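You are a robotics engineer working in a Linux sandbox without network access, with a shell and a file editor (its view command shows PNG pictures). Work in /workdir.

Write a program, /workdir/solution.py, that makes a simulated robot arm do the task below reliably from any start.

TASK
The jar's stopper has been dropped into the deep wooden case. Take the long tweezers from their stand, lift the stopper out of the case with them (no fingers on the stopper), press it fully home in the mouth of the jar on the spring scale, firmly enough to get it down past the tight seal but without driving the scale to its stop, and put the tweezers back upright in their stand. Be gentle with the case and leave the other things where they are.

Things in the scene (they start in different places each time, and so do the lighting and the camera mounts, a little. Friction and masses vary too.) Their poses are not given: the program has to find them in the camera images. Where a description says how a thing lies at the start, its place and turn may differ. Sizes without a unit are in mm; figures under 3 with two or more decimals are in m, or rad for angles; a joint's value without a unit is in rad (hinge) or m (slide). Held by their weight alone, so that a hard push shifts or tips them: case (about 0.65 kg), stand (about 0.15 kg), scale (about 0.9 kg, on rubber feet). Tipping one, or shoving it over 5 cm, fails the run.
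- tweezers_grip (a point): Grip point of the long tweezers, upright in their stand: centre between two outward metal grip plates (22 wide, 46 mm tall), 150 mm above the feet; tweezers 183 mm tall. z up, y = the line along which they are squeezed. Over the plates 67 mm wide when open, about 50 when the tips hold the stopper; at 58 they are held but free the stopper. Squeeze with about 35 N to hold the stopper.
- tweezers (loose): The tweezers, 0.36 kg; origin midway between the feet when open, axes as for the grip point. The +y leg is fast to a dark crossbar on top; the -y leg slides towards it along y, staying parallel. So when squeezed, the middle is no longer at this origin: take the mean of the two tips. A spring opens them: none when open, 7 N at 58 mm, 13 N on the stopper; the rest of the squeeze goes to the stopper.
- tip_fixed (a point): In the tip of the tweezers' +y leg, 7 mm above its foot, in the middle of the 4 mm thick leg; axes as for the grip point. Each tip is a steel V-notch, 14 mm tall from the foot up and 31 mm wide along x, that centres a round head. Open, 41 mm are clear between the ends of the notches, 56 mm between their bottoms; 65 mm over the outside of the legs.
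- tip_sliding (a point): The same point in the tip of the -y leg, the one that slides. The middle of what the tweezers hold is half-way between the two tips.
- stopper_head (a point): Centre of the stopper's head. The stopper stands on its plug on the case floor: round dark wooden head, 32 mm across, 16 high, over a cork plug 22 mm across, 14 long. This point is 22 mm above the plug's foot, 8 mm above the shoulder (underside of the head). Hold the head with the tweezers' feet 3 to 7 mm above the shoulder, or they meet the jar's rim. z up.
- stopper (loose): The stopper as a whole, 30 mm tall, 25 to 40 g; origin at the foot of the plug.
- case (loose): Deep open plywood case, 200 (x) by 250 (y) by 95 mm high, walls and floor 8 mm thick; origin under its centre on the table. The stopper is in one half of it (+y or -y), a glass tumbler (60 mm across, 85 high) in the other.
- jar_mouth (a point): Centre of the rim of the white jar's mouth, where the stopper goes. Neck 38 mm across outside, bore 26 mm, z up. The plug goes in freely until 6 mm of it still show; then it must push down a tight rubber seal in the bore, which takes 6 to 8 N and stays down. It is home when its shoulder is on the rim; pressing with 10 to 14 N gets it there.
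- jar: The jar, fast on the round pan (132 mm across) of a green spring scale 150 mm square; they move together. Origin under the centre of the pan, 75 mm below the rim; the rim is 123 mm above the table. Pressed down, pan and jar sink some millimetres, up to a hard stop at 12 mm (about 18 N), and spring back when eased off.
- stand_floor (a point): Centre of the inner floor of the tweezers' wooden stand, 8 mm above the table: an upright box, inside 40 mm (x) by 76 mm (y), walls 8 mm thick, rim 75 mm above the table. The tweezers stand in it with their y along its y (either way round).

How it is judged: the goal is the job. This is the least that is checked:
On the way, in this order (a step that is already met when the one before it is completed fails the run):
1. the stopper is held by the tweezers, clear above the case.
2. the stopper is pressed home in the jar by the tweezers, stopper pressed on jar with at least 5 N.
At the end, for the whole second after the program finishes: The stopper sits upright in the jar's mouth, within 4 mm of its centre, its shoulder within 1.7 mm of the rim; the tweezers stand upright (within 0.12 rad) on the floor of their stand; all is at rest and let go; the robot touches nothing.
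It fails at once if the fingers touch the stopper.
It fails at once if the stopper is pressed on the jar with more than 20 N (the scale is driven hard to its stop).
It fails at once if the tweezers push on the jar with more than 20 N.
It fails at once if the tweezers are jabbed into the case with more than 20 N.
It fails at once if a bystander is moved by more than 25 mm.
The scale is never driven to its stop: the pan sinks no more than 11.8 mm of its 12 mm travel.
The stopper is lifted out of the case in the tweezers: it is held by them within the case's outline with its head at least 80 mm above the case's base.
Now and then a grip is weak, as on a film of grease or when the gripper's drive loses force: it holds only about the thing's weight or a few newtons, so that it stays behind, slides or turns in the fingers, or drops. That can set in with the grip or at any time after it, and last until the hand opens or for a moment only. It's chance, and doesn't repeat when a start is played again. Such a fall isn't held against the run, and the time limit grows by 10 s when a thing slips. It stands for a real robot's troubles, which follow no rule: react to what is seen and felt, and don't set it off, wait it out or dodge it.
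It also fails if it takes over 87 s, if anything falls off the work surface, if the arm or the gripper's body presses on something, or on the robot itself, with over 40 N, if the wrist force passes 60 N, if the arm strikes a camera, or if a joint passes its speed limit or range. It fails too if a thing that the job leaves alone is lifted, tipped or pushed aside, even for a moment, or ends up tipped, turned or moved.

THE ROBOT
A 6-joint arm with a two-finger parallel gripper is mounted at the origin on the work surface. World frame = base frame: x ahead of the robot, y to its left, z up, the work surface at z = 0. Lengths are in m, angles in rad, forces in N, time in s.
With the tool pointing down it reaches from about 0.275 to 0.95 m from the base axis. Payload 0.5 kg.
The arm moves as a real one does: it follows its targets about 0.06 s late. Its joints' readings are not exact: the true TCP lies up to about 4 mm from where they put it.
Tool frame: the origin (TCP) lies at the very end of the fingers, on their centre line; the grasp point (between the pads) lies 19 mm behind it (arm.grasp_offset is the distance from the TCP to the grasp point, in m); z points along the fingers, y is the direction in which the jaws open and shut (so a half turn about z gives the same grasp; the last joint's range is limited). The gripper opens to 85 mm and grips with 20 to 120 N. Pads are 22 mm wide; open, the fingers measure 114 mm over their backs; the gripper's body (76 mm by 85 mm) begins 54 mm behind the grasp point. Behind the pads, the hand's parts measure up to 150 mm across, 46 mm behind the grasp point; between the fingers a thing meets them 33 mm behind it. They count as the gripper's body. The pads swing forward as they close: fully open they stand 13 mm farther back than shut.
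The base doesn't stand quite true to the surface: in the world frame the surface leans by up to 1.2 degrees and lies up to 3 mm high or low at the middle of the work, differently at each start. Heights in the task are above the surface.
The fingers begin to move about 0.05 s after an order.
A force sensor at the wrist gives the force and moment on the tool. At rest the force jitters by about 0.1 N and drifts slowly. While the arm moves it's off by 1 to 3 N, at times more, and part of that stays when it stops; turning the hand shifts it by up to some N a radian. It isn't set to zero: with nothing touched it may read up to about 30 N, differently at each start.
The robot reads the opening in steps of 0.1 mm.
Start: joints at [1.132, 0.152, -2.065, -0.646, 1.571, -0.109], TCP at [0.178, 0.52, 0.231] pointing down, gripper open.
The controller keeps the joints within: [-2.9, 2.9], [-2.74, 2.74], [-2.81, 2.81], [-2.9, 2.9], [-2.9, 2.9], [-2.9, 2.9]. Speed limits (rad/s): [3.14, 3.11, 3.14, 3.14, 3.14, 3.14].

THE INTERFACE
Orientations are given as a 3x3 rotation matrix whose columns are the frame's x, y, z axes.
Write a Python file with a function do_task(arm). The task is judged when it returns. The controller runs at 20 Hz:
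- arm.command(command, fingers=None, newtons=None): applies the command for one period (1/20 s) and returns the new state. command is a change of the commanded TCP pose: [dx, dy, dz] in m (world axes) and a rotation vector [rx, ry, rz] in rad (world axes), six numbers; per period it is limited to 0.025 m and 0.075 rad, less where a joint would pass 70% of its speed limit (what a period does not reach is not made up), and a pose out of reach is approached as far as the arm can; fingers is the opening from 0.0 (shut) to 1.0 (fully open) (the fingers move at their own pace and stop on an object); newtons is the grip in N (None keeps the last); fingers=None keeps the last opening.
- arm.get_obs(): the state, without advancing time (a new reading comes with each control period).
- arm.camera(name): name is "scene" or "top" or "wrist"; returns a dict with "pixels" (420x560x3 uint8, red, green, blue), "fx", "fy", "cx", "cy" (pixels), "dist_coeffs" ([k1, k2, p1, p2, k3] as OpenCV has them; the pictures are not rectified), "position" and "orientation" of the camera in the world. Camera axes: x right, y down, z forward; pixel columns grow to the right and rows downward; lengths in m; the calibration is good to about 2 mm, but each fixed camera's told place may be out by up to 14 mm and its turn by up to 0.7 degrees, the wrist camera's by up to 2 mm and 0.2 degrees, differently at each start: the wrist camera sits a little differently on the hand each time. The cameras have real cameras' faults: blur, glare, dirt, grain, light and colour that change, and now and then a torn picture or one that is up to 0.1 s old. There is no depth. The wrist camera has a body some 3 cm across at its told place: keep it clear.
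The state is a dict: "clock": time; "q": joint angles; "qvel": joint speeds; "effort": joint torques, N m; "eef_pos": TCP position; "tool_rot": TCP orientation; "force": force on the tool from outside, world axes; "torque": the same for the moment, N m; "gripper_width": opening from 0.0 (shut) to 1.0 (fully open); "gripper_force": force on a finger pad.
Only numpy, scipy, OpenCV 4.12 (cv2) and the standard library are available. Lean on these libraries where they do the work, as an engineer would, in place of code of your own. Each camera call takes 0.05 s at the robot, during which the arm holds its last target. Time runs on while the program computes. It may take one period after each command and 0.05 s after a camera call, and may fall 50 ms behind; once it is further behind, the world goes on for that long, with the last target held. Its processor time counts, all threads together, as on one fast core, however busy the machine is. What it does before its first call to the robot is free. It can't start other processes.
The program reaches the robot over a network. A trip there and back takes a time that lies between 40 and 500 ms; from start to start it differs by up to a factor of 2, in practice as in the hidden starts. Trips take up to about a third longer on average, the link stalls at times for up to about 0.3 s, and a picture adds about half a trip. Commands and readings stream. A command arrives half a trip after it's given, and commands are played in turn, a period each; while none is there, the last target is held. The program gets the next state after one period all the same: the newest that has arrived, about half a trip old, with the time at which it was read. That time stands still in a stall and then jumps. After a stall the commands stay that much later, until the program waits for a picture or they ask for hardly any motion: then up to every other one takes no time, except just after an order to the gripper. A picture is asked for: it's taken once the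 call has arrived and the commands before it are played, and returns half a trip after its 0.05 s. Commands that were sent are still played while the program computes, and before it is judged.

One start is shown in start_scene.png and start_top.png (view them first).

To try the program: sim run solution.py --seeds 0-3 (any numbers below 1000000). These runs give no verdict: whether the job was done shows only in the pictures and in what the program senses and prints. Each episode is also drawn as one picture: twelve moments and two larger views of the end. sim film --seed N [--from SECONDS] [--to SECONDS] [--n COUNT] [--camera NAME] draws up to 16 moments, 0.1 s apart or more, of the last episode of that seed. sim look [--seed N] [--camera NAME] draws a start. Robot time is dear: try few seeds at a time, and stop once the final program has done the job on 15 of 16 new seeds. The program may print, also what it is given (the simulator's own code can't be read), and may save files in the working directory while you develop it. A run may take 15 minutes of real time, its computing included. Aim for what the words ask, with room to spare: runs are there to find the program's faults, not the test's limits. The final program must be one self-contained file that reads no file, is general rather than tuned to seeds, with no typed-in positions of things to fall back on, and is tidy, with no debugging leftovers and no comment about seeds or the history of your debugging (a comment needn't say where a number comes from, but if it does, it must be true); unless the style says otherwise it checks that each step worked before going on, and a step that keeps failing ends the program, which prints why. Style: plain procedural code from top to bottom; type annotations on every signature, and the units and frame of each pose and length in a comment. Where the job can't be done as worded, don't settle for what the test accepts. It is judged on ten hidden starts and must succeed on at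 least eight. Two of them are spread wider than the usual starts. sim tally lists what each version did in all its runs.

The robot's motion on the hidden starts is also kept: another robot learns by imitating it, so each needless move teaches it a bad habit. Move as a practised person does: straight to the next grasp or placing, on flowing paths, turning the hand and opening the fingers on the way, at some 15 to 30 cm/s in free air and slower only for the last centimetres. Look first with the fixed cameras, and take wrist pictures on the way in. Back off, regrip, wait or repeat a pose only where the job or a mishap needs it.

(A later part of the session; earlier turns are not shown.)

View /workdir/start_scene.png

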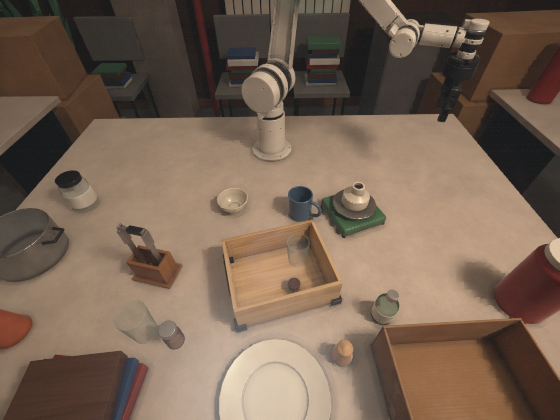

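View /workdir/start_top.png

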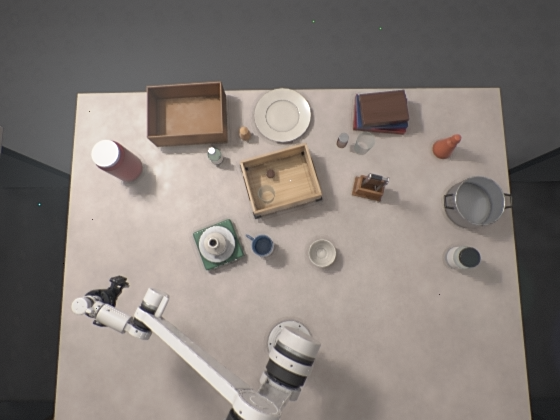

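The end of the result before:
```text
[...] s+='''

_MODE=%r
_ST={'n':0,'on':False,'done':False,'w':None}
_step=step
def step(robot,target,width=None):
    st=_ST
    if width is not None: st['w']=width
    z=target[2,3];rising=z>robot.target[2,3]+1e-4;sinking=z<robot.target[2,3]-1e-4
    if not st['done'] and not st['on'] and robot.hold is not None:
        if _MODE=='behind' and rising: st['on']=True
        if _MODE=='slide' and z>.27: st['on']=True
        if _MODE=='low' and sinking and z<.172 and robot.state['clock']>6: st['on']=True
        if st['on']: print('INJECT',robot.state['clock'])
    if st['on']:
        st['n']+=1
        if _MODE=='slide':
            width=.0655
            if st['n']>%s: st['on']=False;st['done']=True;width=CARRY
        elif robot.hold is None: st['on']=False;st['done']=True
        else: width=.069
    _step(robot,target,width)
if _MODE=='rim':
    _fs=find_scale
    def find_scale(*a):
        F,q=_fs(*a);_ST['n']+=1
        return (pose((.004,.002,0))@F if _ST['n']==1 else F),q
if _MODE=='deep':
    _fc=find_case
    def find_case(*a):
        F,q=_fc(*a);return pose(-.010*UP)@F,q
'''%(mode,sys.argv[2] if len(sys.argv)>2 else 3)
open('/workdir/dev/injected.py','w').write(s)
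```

View /workdir/m.png

```bash
cd /workdir; sed -n '706,750p;988,1040p' solution.py; grep -n -B40 -A3 "r_220734485" dev/all.log | cut -c1-200
```

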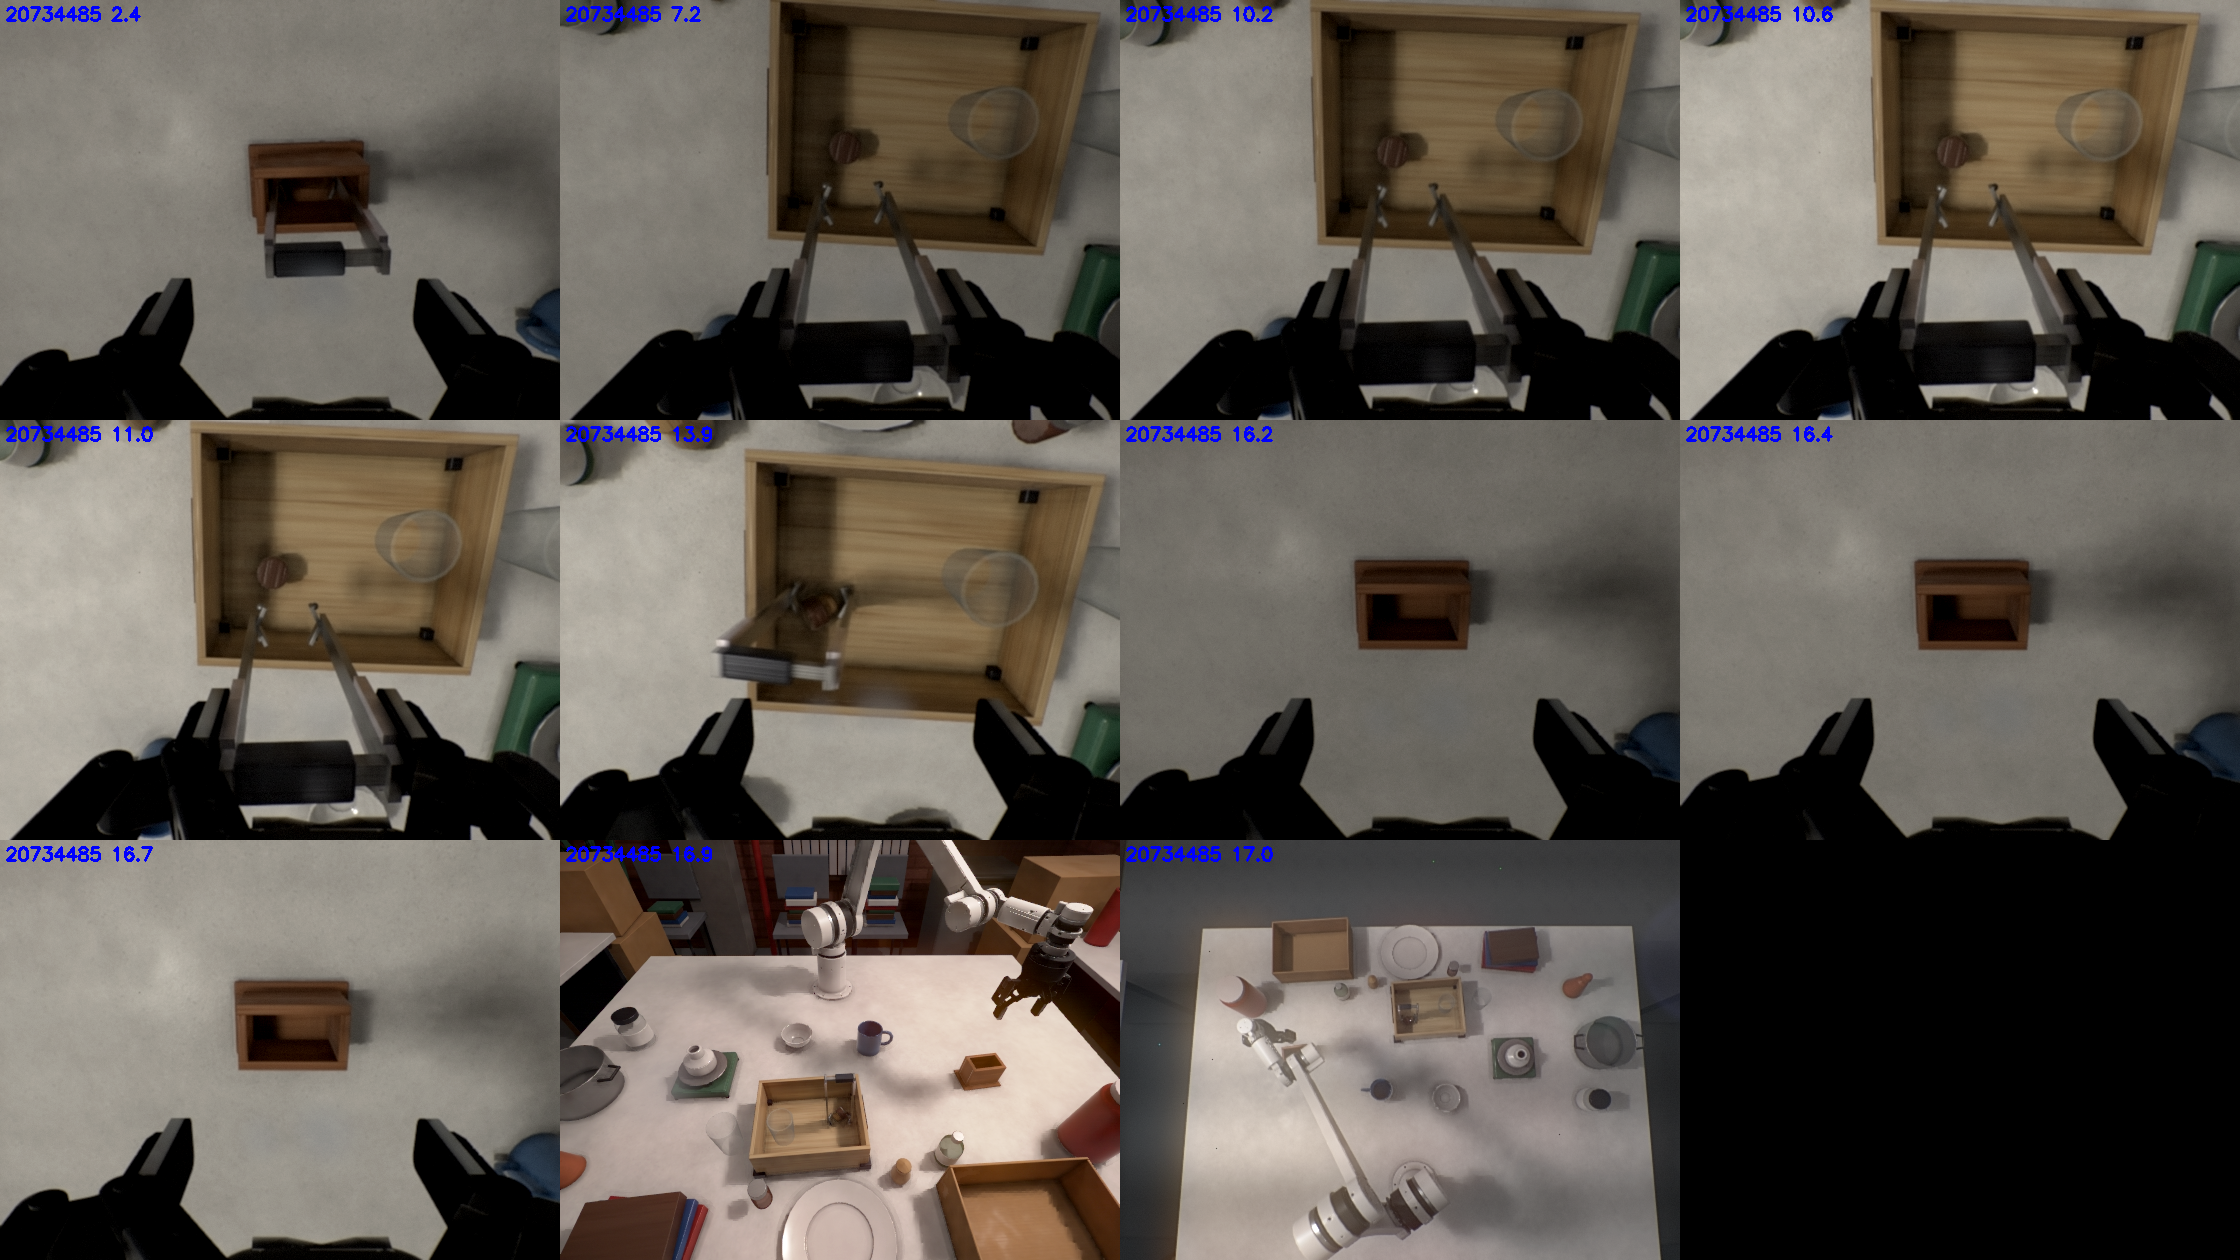

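```text
def settle(robot: Robot) -> None:
    """Hold the target until the arm has caught up with it."""
    for _ in range(14):
        before = robot.state
        step(robot, robot.target)
        off = np.linalg.norm(robot.state["eef_pos"] - robot.target[:3, 3])
        if robot.state["clock"] > before["clock"] and off < 0.005 and np.abs(robot.state["qvel"]).max() < 0.025:
            return


def move_fingers(robot: Robot, width: float, duration: float) -> None:
    """Take the fingers to an opening (m) over a duration (s), and wait until they have stopped."""
    for ordered in np.linspace(opening(robot), width, round(duration / PERIOD) + 1)[1:]:
        step(robot, robot.target, ordered)
    for waited in range(16):
        before, was = robot.state["clock"], opening(robot)
        step(robot, robot.target)
        still = robot.state["clock"] > before and abs(opening(robot) - was) < 0.0003
        arrived = abs(opening(robot) - width) < 0.001 or robot.state["gripper_force"] > 0.8 * SQUEEZE
        if still and arrived and (waited > 0 or width == OPEN):
            return


def look(robot: Robot) -> View:
    """A wrist picture, taken at rest."""
    settle(robot)
    view = make_view(robot.arm.camera("wrist"))
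    robot.state = robot.arm.get_obs()
    return view


def see_hold(robot: Robot, view: View) -> tuple[Array | None, list[Block]]:
    """Measure how the tweezers sit in the fingers.

    Returns their pose (world), or None if they are not seen, and the boxes (world) that block the view.
    """
    tool, width = tool_pose(robot), opening(robot)
    plates = width + PAD_GIVE * robot.state["gripper_force"]
    tweezers, seen = find_held_tweezers(view, tool @ swing(width) @ robot.hold, plates, robot.foot)
    if seen > 0.42:
        robot.hold = inverse(tool @ swing(width)) @ tweezers
    in_front = finger_blocks(tool, width) + placed(tool @ swing(width) @ robot.hold, tweezers_blocks(plates))
    return tweezers if seen > 0.42 else None, in_front




def do_task(arm: Any) -> None:
    robot = Robot(arm, arm.get_obs(), np.eye(4))
    robot.target = tool_pose(robot)
    trouble: Mishap | None = None
    try:
        scene = survey(robot)
        for _ in range(MISHAPS + 1):
            try:
                if isinstance(trouble, Dropped):
                    pick_up_again(robot, scene)
                if isinstance(trouble, WeakGrip):
                    return_tweezers(robot, scene)
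                if robot.hold is None:
                    take_tweezers(robot, scene)
                if not scene.home:
                    if robot.foot is None:
                        take_stopper(robot, scene)
                    aim_at_jar(robot, scene)
                    press_home(robot, scene)
                return_tweezers(robot, scene)
                print("Done: the stopper is home and the tweezers are back in their stand.")
                return
            except Mishap as mishap:
                print(f"Mishap at {robot.state['clock']:.1f} s: {mishap}")
                trouble = mishap
        raise Stuck(f"too many mishaps, the last being that {trouble}")
    except Stuck as why:
        print(f"Stopped: {why}")
950-    stand [ 599.3 -346.3    2.9][ 0.001 -0.019 -0.259] [ 594.7 -337.7    3.6][-0.001 -0.018 -0.072] 0.81 [  4.4  -4.7 157.8][0.022 0.003 3.132] 0.23
951-      ways [0.27, 0.27]
952-    stand [ 599.3 -346.3    2.9][ 0.001 -0.019 -0.259] [ 594.9 -337.8    3.8][-0.    -0.02  -0.076] 0.82 [  3.1  -4.7 157.9][0.031 0.003 3.14 ] 0.24
953-      ways [0.24, 0.22]
954-    stand [ 599.3 -346.3    2.9][ 0.001 -0.019 -0.259] [ 594.9 -337.8    3.8][-0.001 -0.02  -0.075] 0.79 [  4.5  -6.8 157.9][-0.003  0.018  0.002] 0.21
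955-    Stopped: the tweezers are not to be seen upright in their stand
956-    LOG /workdir/dev/data/r_220687276.pkl clock 10.35
957-seed 31 drawn, picture: /workdir/pics/film_54_31.png
958-1 run
959-seed 32: ran (18.31 s, 1.43 s of it while the program computed)
960-  peaks (forces smoothed over 0.04 s; joint_speed as a share of its limit): {'wrist_N': 10.15, 'joint_speed': 0.19}
961-  printed:
962-    survey 0.7432980537414551 0.8680917024612427 1.0563937425613403 0.527540385723114
963-      ways [1.29, 0.9]
964-    stand [457. 443.   0.][0.    0.    0.104] [462.2 427.8   4. ][-0.001 -0.018  0.139] 0.96 [  5.5   0.3 157.8][ 0.003  0.03  -0.032] 0.55
965-      held 0 0.4 0.32 0.56 [-1.6  0.5  2.1][-0.003 -0.013  0.025]
966-      case 0.32 0.9 [625.6 -46.5   5.5][-0.005 -0.008  0.078]
967-    stopper [595.9   5.7   8. ][0.    0.    0.075] [603.7  -5.2  13.1][0.    0.    0.075] 0.62
968-    Mishap at 8.6 s: the tips met something on the way down to the stopper
969-      held 0 0.49 0.12 0.54 [ 1.  -0.6 -0.2][ 0.005 -0.036 -0.002]
970-      case 0.41 0.91 [625.6 -46.6   5.4][-0.007 -0.008  0.077]
971-    stopper [603.7  -5.2  13.1][0.    0.    0.075] [603.3  -6.   13. ][ 0.    -0.     0.075] 0.48
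972-      held 0 0.54 0.2 0.6 [-1.5  0.6 -0.3][ 0.022  0.045 -0.016]
973-      case 0.45 0.92 [625.6 -46.6   5.4][-0.007 -0.008  0.078]
974-    stopper [603.7  -5.2  13.1][0.    0.    0.075] [604.   -5.7  13. ][0.    0.    0.075] 0.4
975-      held 0 0.56 0.37 0.62 [-0.3  0.  -0.4][ 0.    -0.006 -0.003]
976-      case 0.46 0.92 [625.6 -46.6   5.5][-0.007 -0.008  0.078]
977-    stopper [603.7  -5.2  13.1][0.    0.    0.075] [604.9  -6.2  13. ][-0.     0.     0.075] 0.58
978-    INJECT 12.35
979-    Mishap at 12.4 s: the tips met something on the way down to the stopper
980-    Mishap at 12.6 s: the tweezers have left the fingers
981-      ways [0.88, 0.84]
982-    below [587.8  18.9 163.7][ 0.005 -0.005  0.088] 0.4418604651162791
983-      ways [0.54, 0.58]
984-    stand [462.2 427.8   4. ][-0.001 -0.018  0.139] [462.4 427.8   5.5][-0.008 -0.016  0.141] 0.95 [  9.8   6.8 158.1][-0.025  0.038 -3.139] 0.3
985-      ways [0.38, 0.36]
986-    stand [462.2 427.8   4. ][-0.001 -0.018  0.139] [463.6 428.    5.7][-0.006 -0.032  0.143] 0.93 [ 11.1   6.8 157.6][ 0.014  0.036 -0.024] 0.32
987-      ways [0.47, 0.54]
988-    stand [462.2 427.8   4. ][-0.001 -0.018  0.139] [462.3 427.9   4.6][-0.009 -0.019  0.14 ] 0.94 [ 10.3   6.6 158.1][-0.024  0.036 -3.138] 0.3
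989-    Stopped: the tweezers are not to be seen upright in their stand
990:    LOG /workdir/dev/data/r_220734485.pkl clock 16.7417
991-seed 32 drawn, picture: /workdir/pics/film_55_32.png
992-1 run
993-seed 33: ran (25.63 s, 0.82 s of it while the program computed)
```

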